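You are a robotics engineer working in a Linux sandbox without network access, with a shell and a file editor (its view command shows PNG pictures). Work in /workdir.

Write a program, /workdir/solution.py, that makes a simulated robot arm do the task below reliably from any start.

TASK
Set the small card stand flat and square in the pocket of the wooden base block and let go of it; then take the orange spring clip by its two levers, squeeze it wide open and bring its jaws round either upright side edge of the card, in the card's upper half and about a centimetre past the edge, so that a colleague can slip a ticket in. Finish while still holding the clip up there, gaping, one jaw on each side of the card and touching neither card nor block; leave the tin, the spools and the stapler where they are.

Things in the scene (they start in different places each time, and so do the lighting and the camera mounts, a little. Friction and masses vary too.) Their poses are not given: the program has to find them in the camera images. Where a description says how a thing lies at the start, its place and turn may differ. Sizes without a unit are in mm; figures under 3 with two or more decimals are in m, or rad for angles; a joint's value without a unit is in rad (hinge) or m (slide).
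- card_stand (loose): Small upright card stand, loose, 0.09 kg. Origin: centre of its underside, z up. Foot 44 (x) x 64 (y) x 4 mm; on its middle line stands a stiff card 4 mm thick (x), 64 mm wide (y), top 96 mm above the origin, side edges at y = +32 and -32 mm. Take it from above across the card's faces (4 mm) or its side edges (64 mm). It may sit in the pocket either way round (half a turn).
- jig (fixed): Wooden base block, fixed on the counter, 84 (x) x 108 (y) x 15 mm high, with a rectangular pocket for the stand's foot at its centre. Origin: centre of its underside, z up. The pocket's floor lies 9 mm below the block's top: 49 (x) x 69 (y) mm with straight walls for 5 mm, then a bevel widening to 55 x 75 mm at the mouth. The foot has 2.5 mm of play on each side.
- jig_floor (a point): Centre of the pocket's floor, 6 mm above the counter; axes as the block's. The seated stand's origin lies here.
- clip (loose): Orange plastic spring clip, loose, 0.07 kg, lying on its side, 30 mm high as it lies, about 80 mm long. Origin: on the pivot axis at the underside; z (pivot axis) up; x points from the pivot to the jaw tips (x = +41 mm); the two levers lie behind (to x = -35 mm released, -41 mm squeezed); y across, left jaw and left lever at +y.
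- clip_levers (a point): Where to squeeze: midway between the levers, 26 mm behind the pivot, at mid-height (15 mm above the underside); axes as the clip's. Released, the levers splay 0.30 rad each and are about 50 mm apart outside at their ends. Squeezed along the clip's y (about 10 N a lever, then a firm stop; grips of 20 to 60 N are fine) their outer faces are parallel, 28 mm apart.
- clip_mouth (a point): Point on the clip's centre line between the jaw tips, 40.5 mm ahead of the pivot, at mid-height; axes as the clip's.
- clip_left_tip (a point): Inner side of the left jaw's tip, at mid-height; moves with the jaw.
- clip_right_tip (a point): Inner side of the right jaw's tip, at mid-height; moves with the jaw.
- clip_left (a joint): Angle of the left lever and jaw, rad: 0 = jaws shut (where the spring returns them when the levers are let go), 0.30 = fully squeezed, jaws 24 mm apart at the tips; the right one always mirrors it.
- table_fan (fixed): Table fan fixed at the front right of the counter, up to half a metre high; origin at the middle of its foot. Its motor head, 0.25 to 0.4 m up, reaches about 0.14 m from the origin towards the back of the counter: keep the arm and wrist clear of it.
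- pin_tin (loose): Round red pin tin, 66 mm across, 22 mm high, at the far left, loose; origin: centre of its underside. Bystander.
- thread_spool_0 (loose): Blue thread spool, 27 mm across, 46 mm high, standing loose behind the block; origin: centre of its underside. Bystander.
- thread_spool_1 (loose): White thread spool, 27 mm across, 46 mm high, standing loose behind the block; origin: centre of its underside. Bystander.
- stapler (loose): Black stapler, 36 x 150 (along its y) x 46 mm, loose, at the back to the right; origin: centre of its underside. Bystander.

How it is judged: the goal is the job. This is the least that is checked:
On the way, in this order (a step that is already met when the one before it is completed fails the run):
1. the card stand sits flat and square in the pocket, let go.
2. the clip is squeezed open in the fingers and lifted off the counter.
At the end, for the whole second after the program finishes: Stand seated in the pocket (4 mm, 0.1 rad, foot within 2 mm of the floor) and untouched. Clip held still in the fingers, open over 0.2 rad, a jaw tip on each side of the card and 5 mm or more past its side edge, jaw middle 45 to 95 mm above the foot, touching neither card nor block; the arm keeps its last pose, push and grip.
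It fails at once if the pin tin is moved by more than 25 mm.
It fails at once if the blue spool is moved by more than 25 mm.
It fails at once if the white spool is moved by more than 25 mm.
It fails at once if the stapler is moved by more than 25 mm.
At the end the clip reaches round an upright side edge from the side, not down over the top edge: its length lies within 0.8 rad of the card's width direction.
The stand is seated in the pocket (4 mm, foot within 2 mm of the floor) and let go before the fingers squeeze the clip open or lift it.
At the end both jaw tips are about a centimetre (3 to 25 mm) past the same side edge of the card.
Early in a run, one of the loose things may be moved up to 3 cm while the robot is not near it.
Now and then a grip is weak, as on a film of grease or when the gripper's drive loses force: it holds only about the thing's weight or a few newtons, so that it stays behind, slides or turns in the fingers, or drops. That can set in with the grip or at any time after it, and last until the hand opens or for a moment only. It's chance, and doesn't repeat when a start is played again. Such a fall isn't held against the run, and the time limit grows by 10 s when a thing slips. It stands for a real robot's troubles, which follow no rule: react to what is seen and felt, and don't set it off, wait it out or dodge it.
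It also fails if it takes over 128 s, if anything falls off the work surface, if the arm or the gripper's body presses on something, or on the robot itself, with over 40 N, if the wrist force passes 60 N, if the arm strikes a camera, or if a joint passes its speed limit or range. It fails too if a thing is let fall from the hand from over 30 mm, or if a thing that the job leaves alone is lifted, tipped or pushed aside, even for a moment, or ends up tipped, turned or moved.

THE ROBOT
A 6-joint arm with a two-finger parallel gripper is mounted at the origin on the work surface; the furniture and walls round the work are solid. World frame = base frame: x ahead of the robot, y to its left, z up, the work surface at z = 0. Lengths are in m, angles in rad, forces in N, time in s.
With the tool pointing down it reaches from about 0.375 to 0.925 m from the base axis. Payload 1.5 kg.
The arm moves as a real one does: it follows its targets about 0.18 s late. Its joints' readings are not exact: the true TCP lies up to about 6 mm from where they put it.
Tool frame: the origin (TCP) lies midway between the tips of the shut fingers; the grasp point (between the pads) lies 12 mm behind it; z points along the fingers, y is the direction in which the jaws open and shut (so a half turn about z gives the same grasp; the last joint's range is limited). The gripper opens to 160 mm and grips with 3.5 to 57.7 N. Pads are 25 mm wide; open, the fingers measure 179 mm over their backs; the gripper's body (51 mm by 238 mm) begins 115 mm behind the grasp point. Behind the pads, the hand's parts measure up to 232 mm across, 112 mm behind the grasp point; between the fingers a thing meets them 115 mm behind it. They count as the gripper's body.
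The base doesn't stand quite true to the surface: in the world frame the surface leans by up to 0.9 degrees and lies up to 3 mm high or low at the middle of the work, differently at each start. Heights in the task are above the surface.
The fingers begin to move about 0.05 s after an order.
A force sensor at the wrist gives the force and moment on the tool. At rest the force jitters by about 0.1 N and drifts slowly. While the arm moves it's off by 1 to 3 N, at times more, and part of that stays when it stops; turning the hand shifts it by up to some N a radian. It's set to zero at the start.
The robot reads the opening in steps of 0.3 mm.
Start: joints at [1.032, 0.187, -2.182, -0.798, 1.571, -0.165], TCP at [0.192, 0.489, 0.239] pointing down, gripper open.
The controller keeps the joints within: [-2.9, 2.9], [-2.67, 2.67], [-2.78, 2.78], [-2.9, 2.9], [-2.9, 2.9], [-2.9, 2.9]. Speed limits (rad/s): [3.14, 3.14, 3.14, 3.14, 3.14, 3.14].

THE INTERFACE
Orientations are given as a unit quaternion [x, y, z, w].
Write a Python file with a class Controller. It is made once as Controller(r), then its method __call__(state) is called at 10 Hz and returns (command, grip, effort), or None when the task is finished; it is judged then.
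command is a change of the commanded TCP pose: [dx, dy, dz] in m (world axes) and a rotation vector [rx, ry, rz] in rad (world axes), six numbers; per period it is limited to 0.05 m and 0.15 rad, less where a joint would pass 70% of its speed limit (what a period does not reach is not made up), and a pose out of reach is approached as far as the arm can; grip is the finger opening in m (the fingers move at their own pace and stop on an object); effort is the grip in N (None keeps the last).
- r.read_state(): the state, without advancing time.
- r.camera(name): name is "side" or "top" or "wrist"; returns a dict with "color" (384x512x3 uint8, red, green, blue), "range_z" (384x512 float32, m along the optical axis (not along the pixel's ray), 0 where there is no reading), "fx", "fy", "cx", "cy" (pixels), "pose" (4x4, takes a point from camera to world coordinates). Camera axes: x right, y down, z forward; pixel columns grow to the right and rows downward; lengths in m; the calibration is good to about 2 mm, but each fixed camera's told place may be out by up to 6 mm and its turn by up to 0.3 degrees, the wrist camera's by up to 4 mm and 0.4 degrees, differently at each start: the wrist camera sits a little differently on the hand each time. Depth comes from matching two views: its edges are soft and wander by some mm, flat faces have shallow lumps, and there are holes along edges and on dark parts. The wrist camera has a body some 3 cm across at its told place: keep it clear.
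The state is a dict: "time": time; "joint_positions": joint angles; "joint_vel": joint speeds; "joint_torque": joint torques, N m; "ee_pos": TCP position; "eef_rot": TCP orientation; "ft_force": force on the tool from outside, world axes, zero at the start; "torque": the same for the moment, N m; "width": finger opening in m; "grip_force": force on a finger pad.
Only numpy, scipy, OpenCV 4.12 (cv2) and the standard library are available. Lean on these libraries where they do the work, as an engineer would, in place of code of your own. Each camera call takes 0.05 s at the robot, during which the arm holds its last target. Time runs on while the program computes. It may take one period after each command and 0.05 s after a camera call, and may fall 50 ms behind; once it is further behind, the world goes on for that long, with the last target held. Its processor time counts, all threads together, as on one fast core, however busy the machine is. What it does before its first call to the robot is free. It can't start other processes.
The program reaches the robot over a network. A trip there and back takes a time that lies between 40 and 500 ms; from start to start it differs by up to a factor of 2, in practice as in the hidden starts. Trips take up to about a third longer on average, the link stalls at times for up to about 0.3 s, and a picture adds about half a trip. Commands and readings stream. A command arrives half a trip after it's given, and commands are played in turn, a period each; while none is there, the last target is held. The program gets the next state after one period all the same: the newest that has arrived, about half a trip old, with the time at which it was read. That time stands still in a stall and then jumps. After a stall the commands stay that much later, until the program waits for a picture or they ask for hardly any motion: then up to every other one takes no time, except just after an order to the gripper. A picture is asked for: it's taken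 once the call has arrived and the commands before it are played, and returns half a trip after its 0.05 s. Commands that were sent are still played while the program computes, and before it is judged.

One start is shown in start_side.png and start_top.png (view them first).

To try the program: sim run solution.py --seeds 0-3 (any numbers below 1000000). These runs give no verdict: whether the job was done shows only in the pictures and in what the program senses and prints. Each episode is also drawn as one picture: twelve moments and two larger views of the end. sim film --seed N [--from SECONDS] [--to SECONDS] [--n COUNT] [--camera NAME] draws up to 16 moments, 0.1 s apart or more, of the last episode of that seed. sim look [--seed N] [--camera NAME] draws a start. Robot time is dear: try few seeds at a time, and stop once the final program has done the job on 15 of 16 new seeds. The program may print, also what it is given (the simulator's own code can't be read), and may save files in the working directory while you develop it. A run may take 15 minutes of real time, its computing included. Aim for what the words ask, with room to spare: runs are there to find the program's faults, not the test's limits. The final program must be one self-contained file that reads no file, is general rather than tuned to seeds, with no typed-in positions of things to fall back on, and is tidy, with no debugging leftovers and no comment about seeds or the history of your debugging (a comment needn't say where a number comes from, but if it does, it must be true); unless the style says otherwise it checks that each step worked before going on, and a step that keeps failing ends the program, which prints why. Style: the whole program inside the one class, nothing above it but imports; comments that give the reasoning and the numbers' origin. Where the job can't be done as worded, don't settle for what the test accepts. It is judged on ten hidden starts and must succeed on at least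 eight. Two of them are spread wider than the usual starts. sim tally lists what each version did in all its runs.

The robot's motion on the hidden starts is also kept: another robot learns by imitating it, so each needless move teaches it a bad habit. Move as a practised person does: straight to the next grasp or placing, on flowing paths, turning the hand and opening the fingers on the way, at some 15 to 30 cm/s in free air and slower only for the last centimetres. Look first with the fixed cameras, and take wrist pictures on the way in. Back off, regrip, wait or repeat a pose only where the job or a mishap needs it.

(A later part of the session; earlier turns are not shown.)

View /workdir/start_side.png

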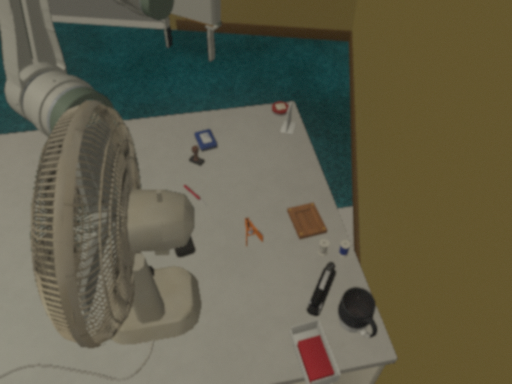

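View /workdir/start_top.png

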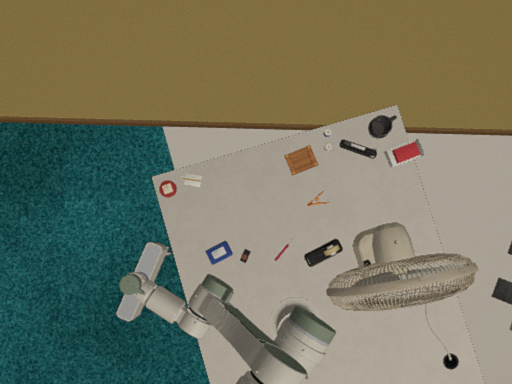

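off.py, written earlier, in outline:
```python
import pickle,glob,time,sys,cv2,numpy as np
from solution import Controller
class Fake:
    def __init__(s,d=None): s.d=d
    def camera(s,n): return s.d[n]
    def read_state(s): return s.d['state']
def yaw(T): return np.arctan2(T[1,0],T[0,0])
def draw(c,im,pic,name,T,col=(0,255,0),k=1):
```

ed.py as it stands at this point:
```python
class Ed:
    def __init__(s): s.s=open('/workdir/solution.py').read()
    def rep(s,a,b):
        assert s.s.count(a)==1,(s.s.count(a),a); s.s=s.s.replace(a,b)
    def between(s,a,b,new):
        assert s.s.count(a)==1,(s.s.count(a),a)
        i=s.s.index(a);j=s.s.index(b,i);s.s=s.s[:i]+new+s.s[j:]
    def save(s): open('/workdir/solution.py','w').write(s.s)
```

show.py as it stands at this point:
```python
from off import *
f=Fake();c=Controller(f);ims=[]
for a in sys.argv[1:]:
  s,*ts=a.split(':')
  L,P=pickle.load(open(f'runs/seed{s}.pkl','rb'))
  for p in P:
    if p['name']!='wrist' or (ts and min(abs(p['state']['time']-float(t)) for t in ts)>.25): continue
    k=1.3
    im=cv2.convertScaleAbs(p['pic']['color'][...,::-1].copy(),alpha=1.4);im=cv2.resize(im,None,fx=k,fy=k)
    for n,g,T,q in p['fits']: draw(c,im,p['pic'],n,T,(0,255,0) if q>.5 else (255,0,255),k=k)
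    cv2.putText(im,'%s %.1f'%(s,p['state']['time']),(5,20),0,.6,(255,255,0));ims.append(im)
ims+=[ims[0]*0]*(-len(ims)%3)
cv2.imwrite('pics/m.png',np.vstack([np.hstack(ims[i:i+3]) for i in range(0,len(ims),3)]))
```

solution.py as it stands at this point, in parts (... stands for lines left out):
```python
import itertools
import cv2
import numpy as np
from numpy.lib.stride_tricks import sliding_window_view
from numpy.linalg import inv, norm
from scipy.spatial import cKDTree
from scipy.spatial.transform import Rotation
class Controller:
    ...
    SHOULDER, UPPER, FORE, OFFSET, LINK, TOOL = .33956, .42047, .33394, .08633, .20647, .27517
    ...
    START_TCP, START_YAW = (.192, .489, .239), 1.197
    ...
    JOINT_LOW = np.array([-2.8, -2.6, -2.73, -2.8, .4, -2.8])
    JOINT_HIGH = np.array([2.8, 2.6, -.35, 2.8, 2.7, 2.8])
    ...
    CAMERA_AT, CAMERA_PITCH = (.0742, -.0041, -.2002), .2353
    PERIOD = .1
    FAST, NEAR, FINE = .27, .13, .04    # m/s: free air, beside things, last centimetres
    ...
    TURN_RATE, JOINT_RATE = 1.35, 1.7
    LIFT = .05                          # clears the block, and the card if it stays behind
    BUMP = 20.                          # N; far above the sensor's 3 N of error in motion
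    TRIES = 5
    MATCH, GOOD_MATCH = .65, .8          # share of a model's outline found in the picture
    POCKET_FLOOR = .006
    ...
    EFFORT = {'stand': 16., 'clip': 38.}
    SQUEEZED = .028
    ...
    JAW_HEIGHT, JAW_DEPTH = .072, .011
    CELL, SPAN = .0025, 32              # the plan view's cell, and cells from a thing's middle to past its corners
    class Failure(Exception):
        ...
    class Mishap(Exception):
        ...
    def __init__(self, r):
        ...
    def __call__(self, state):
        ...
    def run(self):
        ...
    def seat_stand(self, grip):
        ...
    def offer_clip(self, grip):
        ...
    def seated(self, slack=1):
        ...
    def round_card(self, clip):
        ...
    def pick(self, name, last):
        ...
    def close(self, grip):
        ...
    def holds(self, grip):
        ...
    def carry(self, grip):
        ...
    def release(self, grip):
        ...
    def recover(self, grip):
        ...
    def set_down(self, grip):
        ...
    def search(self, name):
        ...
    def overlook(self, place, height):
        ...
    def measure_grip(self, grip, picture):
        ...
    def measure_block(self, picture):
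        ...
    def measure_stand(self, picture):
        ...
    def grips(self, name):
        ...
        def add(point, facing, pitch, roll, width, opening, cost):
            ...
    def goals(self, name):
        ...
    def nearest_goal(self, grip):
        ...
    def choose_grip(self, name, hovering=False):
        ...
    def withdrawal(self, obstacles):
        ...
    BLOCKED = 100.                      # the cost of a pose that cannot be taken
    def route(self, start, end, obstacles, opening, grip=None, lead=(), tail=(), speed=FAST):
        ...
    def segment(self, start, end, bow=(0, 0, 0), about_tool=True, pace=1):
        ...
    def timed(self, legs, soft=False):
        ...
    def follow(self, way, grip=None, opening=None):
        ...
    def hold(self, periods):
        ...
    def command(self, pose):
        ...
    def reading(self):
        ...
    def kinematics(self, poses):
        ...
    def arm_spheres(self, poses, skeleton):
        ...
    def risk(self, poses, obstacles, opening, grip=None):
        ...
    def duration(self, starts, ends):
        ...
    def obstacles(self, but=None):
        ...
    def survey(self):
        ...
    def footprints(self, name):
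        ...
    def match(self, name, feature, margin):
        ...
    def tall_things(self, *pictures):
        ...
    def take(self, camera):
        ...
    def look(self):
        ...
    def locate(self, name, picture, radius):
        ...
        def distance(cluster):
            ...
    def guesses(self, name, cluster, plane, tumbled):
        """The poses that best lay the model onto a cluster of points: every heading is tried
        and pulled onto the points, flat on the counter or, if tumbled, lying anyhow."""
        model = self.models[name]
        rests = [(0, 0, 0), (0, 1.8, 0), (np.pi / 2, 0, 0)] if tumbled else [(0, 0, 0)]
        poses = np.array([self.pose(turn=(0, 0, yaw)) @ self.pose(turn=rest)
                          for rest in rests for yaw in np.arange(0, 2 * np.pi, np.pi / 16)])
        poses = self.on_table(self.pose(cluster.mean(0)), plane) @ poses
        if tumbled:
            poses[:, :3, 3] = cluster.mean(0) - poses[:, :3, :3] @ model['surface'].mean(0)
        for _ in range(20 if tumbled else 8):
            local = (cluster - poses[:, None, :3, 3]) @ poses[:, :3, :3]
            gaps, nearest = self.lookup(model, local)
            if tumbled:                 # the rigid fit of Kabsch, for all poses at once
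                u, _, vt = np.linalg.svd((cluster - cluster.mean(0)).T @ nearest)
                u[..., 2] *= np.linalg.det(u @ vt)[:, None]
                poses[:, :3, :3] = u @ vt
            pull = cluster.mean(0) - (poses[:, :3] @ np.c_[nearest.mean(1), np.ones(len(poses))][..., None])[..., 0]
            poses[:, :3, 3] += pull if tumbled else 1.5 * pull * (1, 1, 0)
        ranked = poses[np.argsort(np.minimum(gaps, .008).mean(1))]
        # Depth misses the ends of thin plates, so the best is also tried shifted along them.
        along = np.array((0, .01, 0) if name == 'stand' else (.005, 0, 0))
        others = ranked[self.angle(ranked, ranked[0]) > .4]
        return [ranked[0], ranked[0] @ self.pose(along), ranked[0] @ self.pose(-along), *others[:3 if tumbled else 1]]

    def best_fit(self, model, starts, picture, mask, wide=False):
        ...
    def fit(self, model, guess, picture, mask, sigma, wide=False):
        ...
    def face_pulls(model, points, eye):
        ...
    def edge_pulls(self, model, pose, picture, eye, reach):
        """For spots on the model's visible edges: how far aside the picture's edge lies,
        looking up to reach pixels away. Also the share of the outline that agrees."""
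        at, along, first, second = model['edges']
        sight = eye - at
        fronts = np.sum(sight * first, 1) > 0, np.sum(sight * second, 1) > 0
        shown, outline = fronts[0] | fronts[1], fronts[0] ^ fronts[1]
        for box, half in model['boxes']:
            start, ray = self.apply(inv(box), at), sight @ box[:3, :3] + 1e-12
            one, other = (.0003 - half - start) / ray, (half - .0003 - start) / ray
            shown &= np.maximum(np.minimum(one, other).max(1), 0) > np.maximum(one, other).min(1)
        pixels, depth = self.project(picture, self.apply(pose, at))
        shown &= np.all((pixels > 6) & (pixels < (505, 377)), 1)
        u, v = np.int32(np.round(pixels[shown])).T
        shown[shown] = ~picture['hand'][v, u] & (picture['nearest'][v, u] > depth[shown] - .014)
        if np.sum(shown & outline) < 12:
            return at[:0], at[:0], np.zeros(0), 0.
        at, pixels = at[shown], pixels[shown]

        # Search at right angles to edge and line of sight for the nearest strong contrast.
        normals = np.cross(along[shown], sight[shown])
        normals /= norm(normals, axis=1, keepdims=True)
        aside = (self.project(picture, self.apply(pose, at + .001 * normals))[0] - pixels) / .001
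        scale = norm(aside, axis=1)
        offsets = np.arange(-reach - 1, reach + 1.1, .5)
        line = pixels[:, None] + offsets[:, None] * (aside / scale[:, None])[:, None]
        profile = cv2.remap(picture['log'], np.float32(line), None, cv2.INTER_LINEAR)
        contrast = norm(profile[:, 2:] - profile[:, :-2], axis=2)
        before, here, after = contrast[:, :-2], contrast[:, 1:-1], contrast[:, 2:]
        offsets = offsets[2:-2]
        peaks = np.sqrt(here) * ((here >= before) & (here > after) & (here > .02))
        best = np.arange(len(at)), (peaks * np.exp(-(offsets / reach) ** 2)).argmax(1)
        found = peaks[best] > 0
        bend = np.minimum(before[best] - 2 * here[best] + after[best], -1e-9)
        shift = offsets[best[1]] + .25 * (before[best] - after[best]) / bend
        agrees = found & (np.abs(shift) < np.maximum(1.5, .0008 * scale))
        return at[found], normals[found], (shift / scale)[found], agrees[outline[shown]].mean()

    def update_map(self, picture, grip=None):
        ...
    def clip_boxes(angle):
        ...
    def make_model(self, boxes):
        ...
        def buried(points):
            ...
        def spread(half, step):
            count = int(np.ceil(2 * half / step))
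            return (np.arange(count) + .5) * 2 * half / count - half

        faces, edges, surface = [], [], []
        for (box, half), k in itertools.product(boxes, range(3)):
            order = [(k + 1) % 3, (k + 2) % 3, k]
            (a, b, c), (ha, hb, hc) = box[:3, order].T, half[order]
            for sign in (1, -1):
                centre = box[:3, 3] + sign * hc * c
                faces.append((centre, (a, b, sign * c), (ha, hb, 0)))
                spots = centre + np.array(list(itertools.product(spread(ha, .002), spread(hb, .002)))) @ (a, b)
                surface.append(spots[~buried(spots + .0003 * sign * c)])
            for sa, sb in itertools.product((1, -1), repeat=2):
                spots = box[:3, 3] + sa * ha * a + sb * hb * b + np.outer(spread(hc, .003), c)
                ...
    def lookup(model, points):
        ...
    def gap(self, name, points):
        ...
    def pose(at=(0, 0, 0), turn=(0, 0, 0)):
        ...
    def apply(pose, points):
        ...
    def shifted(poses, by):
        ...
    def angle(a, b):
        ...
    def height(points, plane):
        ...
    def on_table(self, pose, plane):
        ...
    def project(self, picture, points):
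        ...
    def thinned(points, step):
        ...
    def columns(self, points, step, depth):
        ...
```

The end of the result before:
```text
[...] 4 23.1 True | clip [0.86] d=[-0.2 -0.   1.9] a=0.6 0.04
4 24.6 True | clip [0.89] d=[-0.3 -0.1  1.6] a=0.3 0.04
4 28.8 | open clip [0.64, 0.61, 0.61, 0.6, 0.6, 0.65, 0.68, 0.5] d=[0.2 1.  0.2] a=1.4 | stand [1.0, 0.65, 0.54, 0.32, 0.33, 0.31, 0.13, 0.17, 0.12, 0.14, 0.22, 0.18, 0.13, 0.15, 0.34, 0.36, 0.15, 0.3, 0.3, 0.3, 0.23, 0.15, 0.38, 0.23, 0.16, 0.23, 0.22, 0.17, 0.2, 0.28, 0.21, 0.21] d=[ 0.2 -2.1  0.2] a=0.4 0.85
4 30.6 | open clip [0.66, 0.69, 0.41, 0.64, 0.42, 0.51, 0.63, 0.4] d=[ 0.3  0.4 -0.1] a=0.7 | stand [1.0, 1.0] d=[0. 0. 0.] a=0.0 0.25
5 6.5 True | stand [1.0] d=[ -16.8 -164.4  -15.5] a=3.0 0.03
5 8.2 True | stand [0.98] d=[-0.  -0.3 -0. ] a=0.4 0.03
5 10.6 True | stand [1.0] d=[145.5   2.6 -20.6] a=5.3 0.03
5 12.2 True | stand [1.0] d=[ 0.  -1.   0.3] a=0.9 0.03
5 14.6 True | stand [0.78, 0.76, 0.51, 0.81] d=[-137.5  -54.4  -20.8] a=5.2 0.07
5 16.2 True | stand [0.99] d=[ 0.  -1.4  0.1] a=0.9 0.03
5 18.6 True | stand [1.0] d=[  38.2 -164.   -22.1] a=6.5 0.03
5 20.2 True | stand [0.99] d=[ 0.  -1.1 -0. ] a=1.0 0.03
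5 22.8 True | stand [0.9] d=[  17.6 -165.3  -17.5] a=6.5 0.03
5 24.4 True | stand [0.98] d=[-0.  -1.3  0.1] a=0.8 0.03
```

```bash
cd /workdir; cat > zoom.py <<'E'
from off import *
from numpy.linalg import inv
f=Fake();c=Controller(f);ims=[]
for a in sys.argv[1:]:
  s,t,n=a.split(':');n=n.replace('_',' ')
  L,P=pickle.load(open(f'runs/seed{s}.pkl','rb'))
  p=min(P,key=lambda p:abs(p['state']['time']-float(t)));f.d={'wrist':p['pic'],'state':p['state']};pic=c.look();c.things=dict(p['things'])
  if n=='open clip': T=[x for x in p['fits'] if x[0]==n][0][1];T,q=c.fit(c.models[n],T,pic,pic['valid']&(pic['height']>.018),[.01]*3+[.02]*3)
  else:
    if n=='stand' and len(p['fits'])>1 and p['fits'][0][0]=='block': c.things[n]=p['fits'][-1][2]
    print(c.locate(n,pic,.1));T=c.things[n]
  m=c.models[n];at,normals,off,q=c.edge_pulls(m,T,pic,c.apply(inv(T),pic['pose'][:3,3]),2);print(a,q)
  px=c.project(pic,c.apply(T,at))[0];ctr=c.project(pic,c.apply(T,m['surface'].mean(0)))[0].astype(int)
  k=4;u0,v0=np.clip(ctr-(62,110),0,(512-124,384-220))
  im=cv2.resize(cv2.convertScaleAbs(pic['color'][v0:v0+220,u0:u0+124,::-1].copy(),alpha=1.5),None,fx=k,fy=k,interpolation=cv2.INTER_CUBIC)
  for (u,v),o in zip(px,off): cv2.circle(im,(int((u-u0+.5)*k),int((v-v0+.5)*k)),1,(0,255,0) if abs(o)<.0007 else (255,0,0),-1)
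  ims.append(im)
ims+=[ims[0]*0]*(-len(ims)%4)
cv2.imwrite('pics/m.png',np.vstack([np.hstack(ims[i:i+4]) for i in range(0,len(ims),4)]))
E
python3 zoom.py 2:32.9:open_clip 0:19:open_clip 1:36.5:open_clip 2:21.3:clip 2:28.6:clip 0:24.6:stand 2:18.2:stand 5:14.6:stand
```

View /workdir/pics/m.png

```text
2:32.9:open_clip 0.5416666666666666
0:19:open_clip 0.6597222222222222
1:36.5:open_clip 0.6530612244897959
False
2:21.3:clip 0.06790123456790123
True
2:28.6:clip 0.5343511450381679
True
0:24.6:stand 0.9104477611940298
True
2:18.2:stand 0.7071823204419889
True
5:14.6:stand 0.9924242424242424
```

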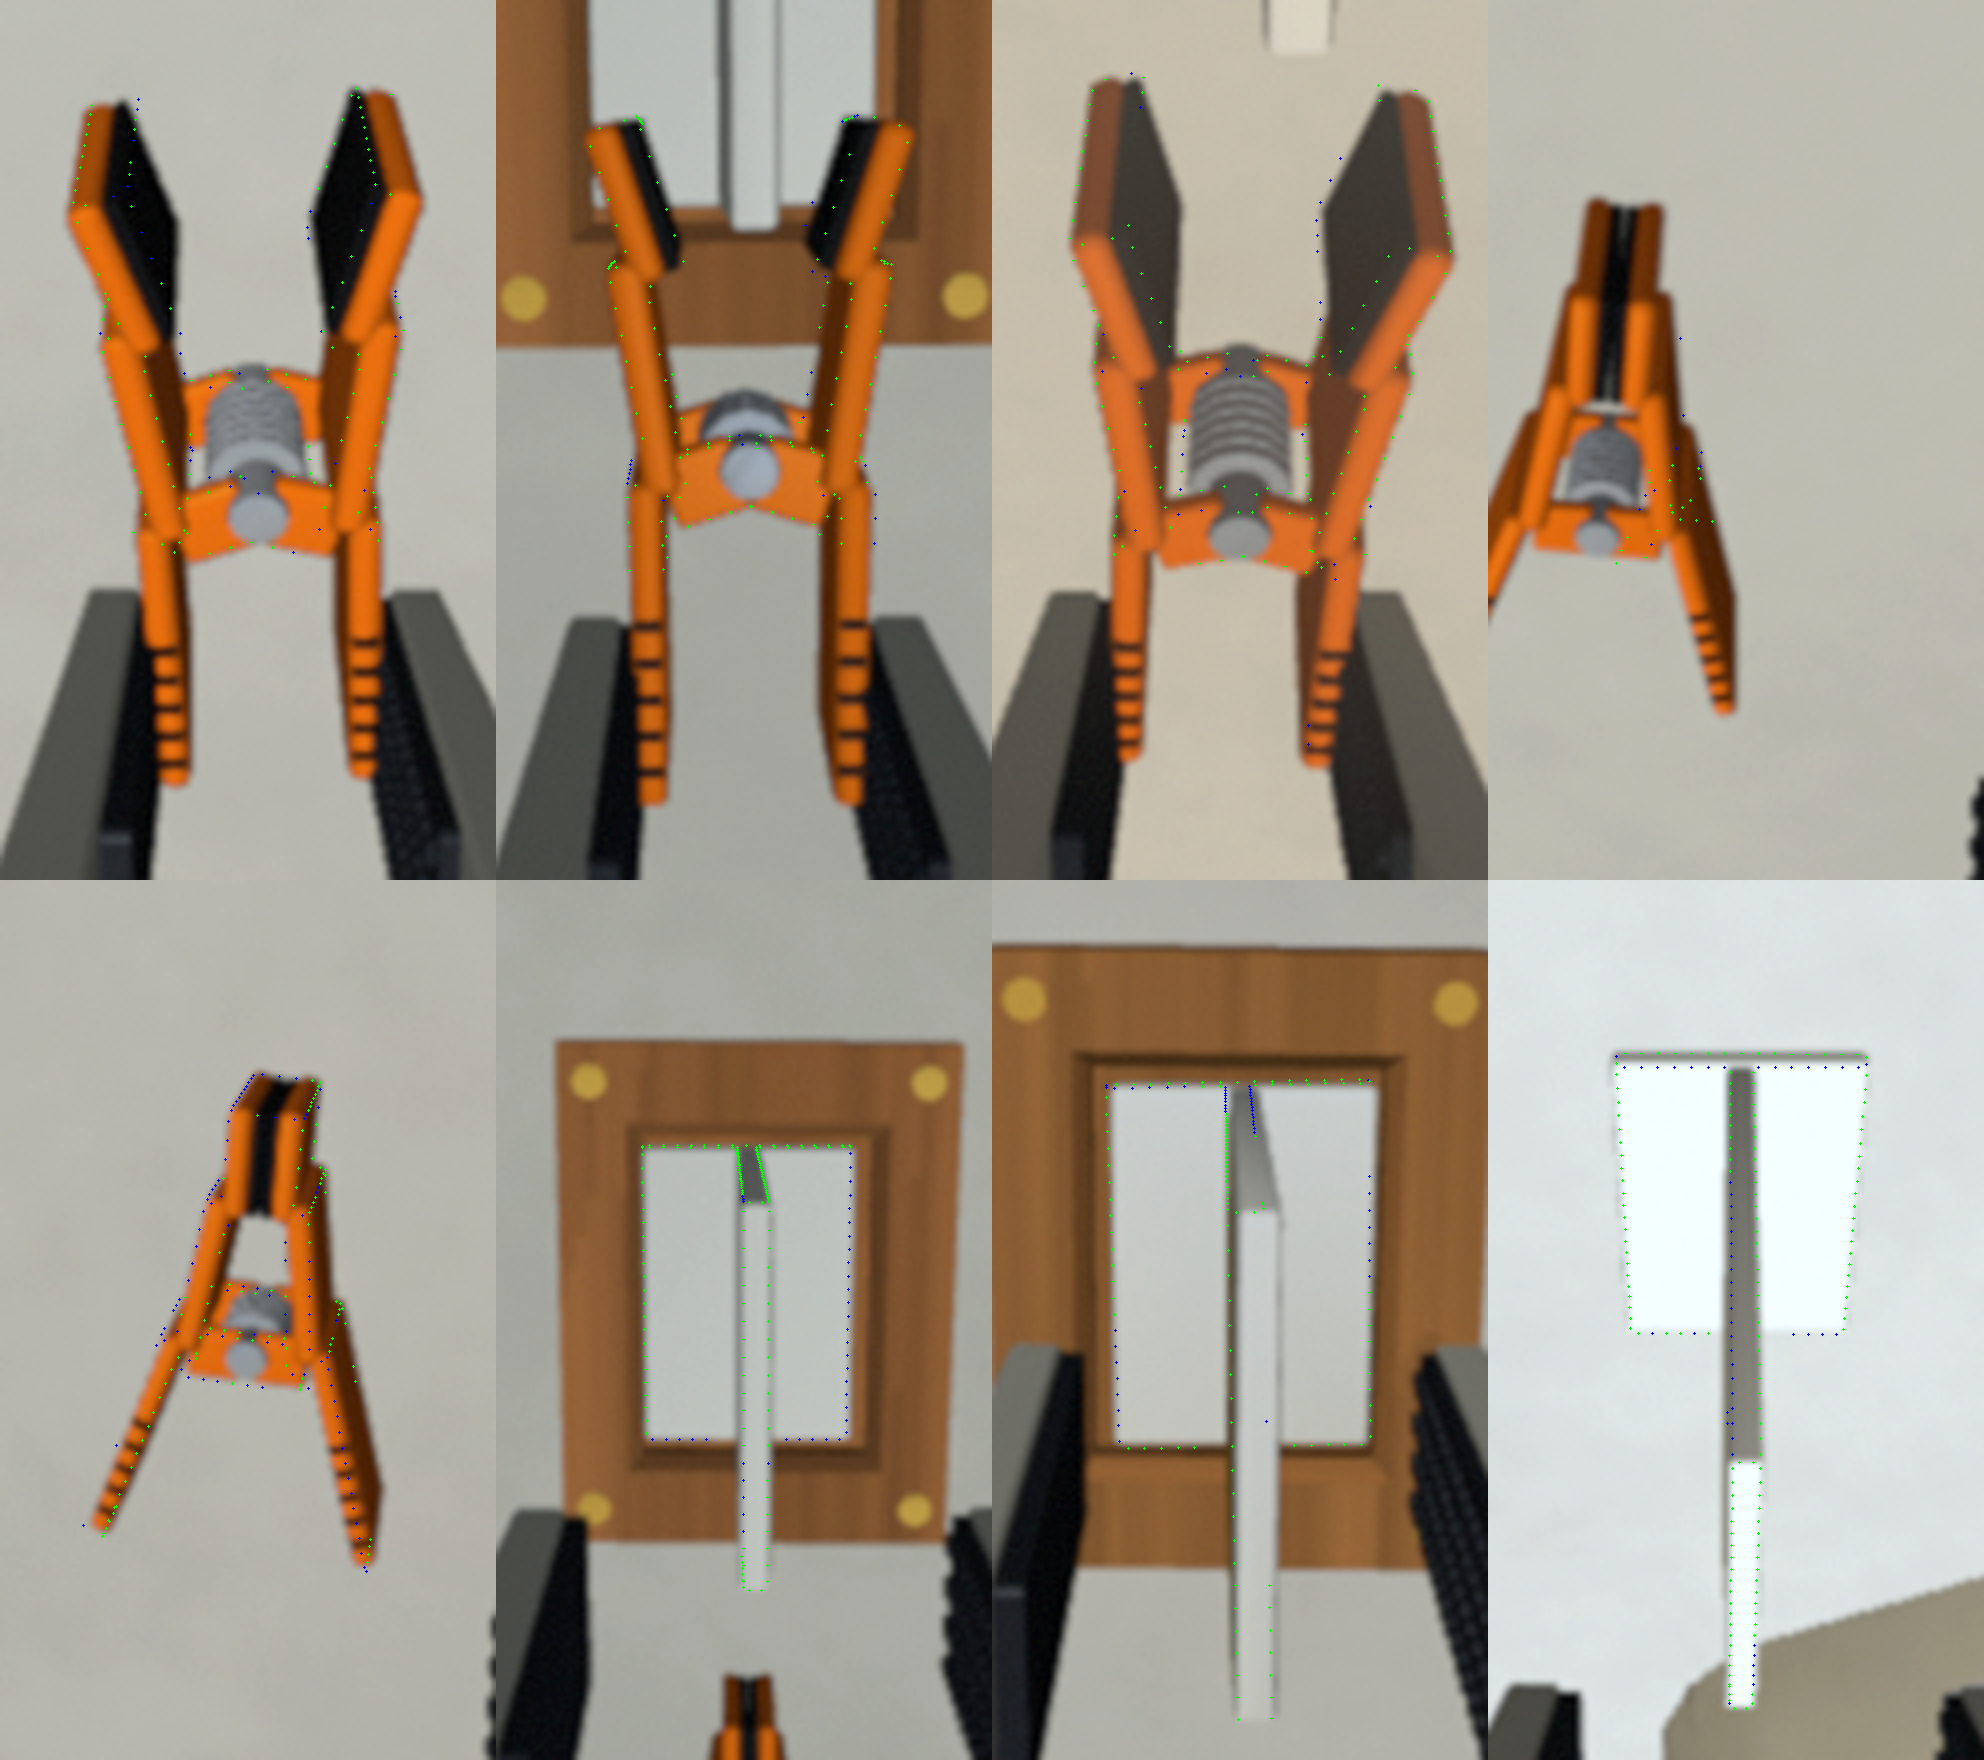

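```bash
cd /workdir; python3 - <<'E'
from ed import Ed
e=Ed()
e.rep('''        if np.sum(shown & outline) < 12:
''','''        # An edge that points at the camera covers few pixels; its spots are thinned to match.
        foreshortening = norm(np.cross(along, sight), axis=1) / norm(sight, axis=1)
        shown &= np.arange(len(at)) * .618 % 1 < foreshortening
        if np.sum(shown & outline) < 12:
''')
e.rep("np.maximum(1.5, .0008 * scale)","np.maximum(1.5, .001 * scale)")
e.rep("np.outer(spread(hc, .003), c)","np.outer(spread(hc, .002), c)")
e.rep('''        if tumbled:
            poses[:, :3, 3] = cluster.mean(0) - poses[:, :3, :3] @ model['surface'].mean(0)
''','''        if tumbled:
            poses[:, :3, 3] = cluster.mean(0) - poses[:, :3, :3] @ model['surface'].mean(0)
        else:                           # it may be in the pocket or on the block
            poses[:, 2, 3] += np.clip(self.height(cluster, plane).max() - model['surface'][:, 2].max(), 0, .015)
''')
e.save()
E
cat > opt.py <<'E'
from off import *
import itertools
from numpy.linalg import inv
from scipy.optimize import least_squares
f=Fake();c=Controller(f);D=[]
for s in (0,1,2,3,4):
  L,P=pickle.load(open(f'runs/seed{s}.pkl','rb'))
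  for p in P:
    if p['name']=='wrist' and p['fits'] and 'clip' in p['fits'][0][0] and p['fits'][0][3]>.5:
        n=p['fits'][0][0];f.d={'wrist':p['pic'],'state':p['state']};D.append([n,c.look(),p['fits'][0][2]])
def models(x):
    pl=(((x[0],x[1]),(x[2],x[3]),x[4],0,x[5]),((x[6],x[7]),(x[8],x[9]),x[10],0,x[5]),((x[11],x[12]),(x[13],x[12]),x[14],0,x[5]),((-x[15],5),(x[15],5),10,x[16],x[17]),((-x[15],5),(x[15],5),10,x[5]-x[17],x[5]-x[16]))
    out={}
    for n,ang in(('clip',0),('open clip',x[18]/30)):
        b=[]
        for side,(s,e,t,lo,hi) in itertools.product((1,-1),pl):
            s,e=(complex(*p)*np.exp(1j*ang) for p in(s,e));m=(s+e)/2
            b.append((np.array((m.real,side*m.imag,(lo+hi)/2))/1e3,np.array((abs(e-s),t,hi-lo))/2e3,side*np.angle(e-s)))
        out[n]=mk(b,n)
    return out
import solution
class KD:
    def __init__(s,*a): pass
    def query(s,p): return None,np.zeros((1,1,1),int)
def mk(b,n):
    k=solution.cKDTree;solution.cKDTree=KD;m=c.make_model(b);solution.cKDTree=k
    m['nearest']=c.models[n]['nearest'];m['corner']=c.models[n]['corner'];return m
def score(x):
    M=models(x);v=[]
    for n,pic,T in D:
        at,no,off,q=c.edge_pulls(M[n],T,pic,c.apply(inv(T),pic['pose'][:3,3]),3);v.append(np.mean(np.exp(-(off/.0005)**2))+q)
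    return np.mean(v)
def refit(x):
    M=models(x);qs=[]
    for d in D:
        n,pic,T=d
        if n=='clip': T=c.on_table(T,pic['plane'])
        d[2],q=c.fit(M[n],T,pic,pic['valid']&pic['warm']&(pic['height']>.008),(.01,.01,.0005,.005,.005,.1) if n=='clip' else [.01]*3+[.03]*3);qs.append(q)
    print(np.round(qs,2))
x=np.array([-35.5,23.2,2.5,12,3.8,30,0,9.5,26.5,6.3,3.8,23.5,2.85,41.3,5.7,4,2,5,9.])
for step in(.5,.4,.3,.2):
    refit(x);b=score(x)
    for i in range(len(x)):
        for sg in(1,-1):
            for _ in range(3):
                y=x.copy();y[i]+=sg*step;v=score(y)
                if v>b+.001: x,b=y,v
                else: break
    print(b,x.round(2))
refit(x)
E
OMP_NUM_THREADS=1 python3 opt.py
```

```text
[0.91 0.91 0.93 0.93 0.86 0.79 0.82 0.85 0.93 0.91 0.78 0.8  0.74 0.51 0.59 0.75 0.78 0.95 0.91 0.82 0.74 0.82 0.84 0.85 0.88 0.79 0.78]
1.449641970292066 [-34.    23.2    1.    12.     2.8   30.     1.    10.    26.     6.3    3.8   25.     2.85  40.8    5.7    4.     2.     4.5    9.  ]
[0.98 0.93 0.92 0.98 0.96 0.88 0.88 0.96 0.97 0.96 0.86 0.89 0.87 0.77 0.95 0.86 0.86 0.97 0.98 0.94 0.85 0.89 0.96 0.93 0.96 0.91 0.93]
1.5229962300140134 [-34.    23.2    1.8   12.     2.8   30.     1.    10.    26.4    5.9    3.8   25.     2.85  40.4    5.7    4.     2.     4.1    9.4 ]
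[0.99 0.99 0.96 1.   0.95 0.97 0.97 0.94 0.96 0.97 0.94 0.95 0.88 0.75 0.95 0.91 0.92 0.98 1.   0.96 0.92 0.95 0.94 0.91 0.98 0.95 0.94]
1.5692960378261531 [-34.    23.2    1.8   12.     2.8   29.7    1.    10.    26.4    5.9    3.5   25.     2.85  40.1    5.4    4.     1.7    3.2    9.4 ]
[0.97 0.98 0.96 1.   0.97 0.96 0.97 0.96 0.95 0.97 0.94 0.96 0.94 0.76 0.97 0.95 0.95 0.99 1.   0.97 0.95 0.94 0.97 0.91 0.97 0.93 0.93]
1.586180412591361 [-34.    23.2    1.8   12.     3.    29.7    1.    10.2   26.4    5.9    3.5   25.     2.85  40.1    5.4    4.     1.7    2.8    9.4 ]
[0.99 0.99 0.96 0.99 0.96 0.95 0.96 0.96 0.96 0.97 0.94 0.96 0.91 0.77 0.95 0.94 0.95 0.98 1.   0.97 0.98 0.96 0.97 0.91 0.98 0.95 0.94]
```

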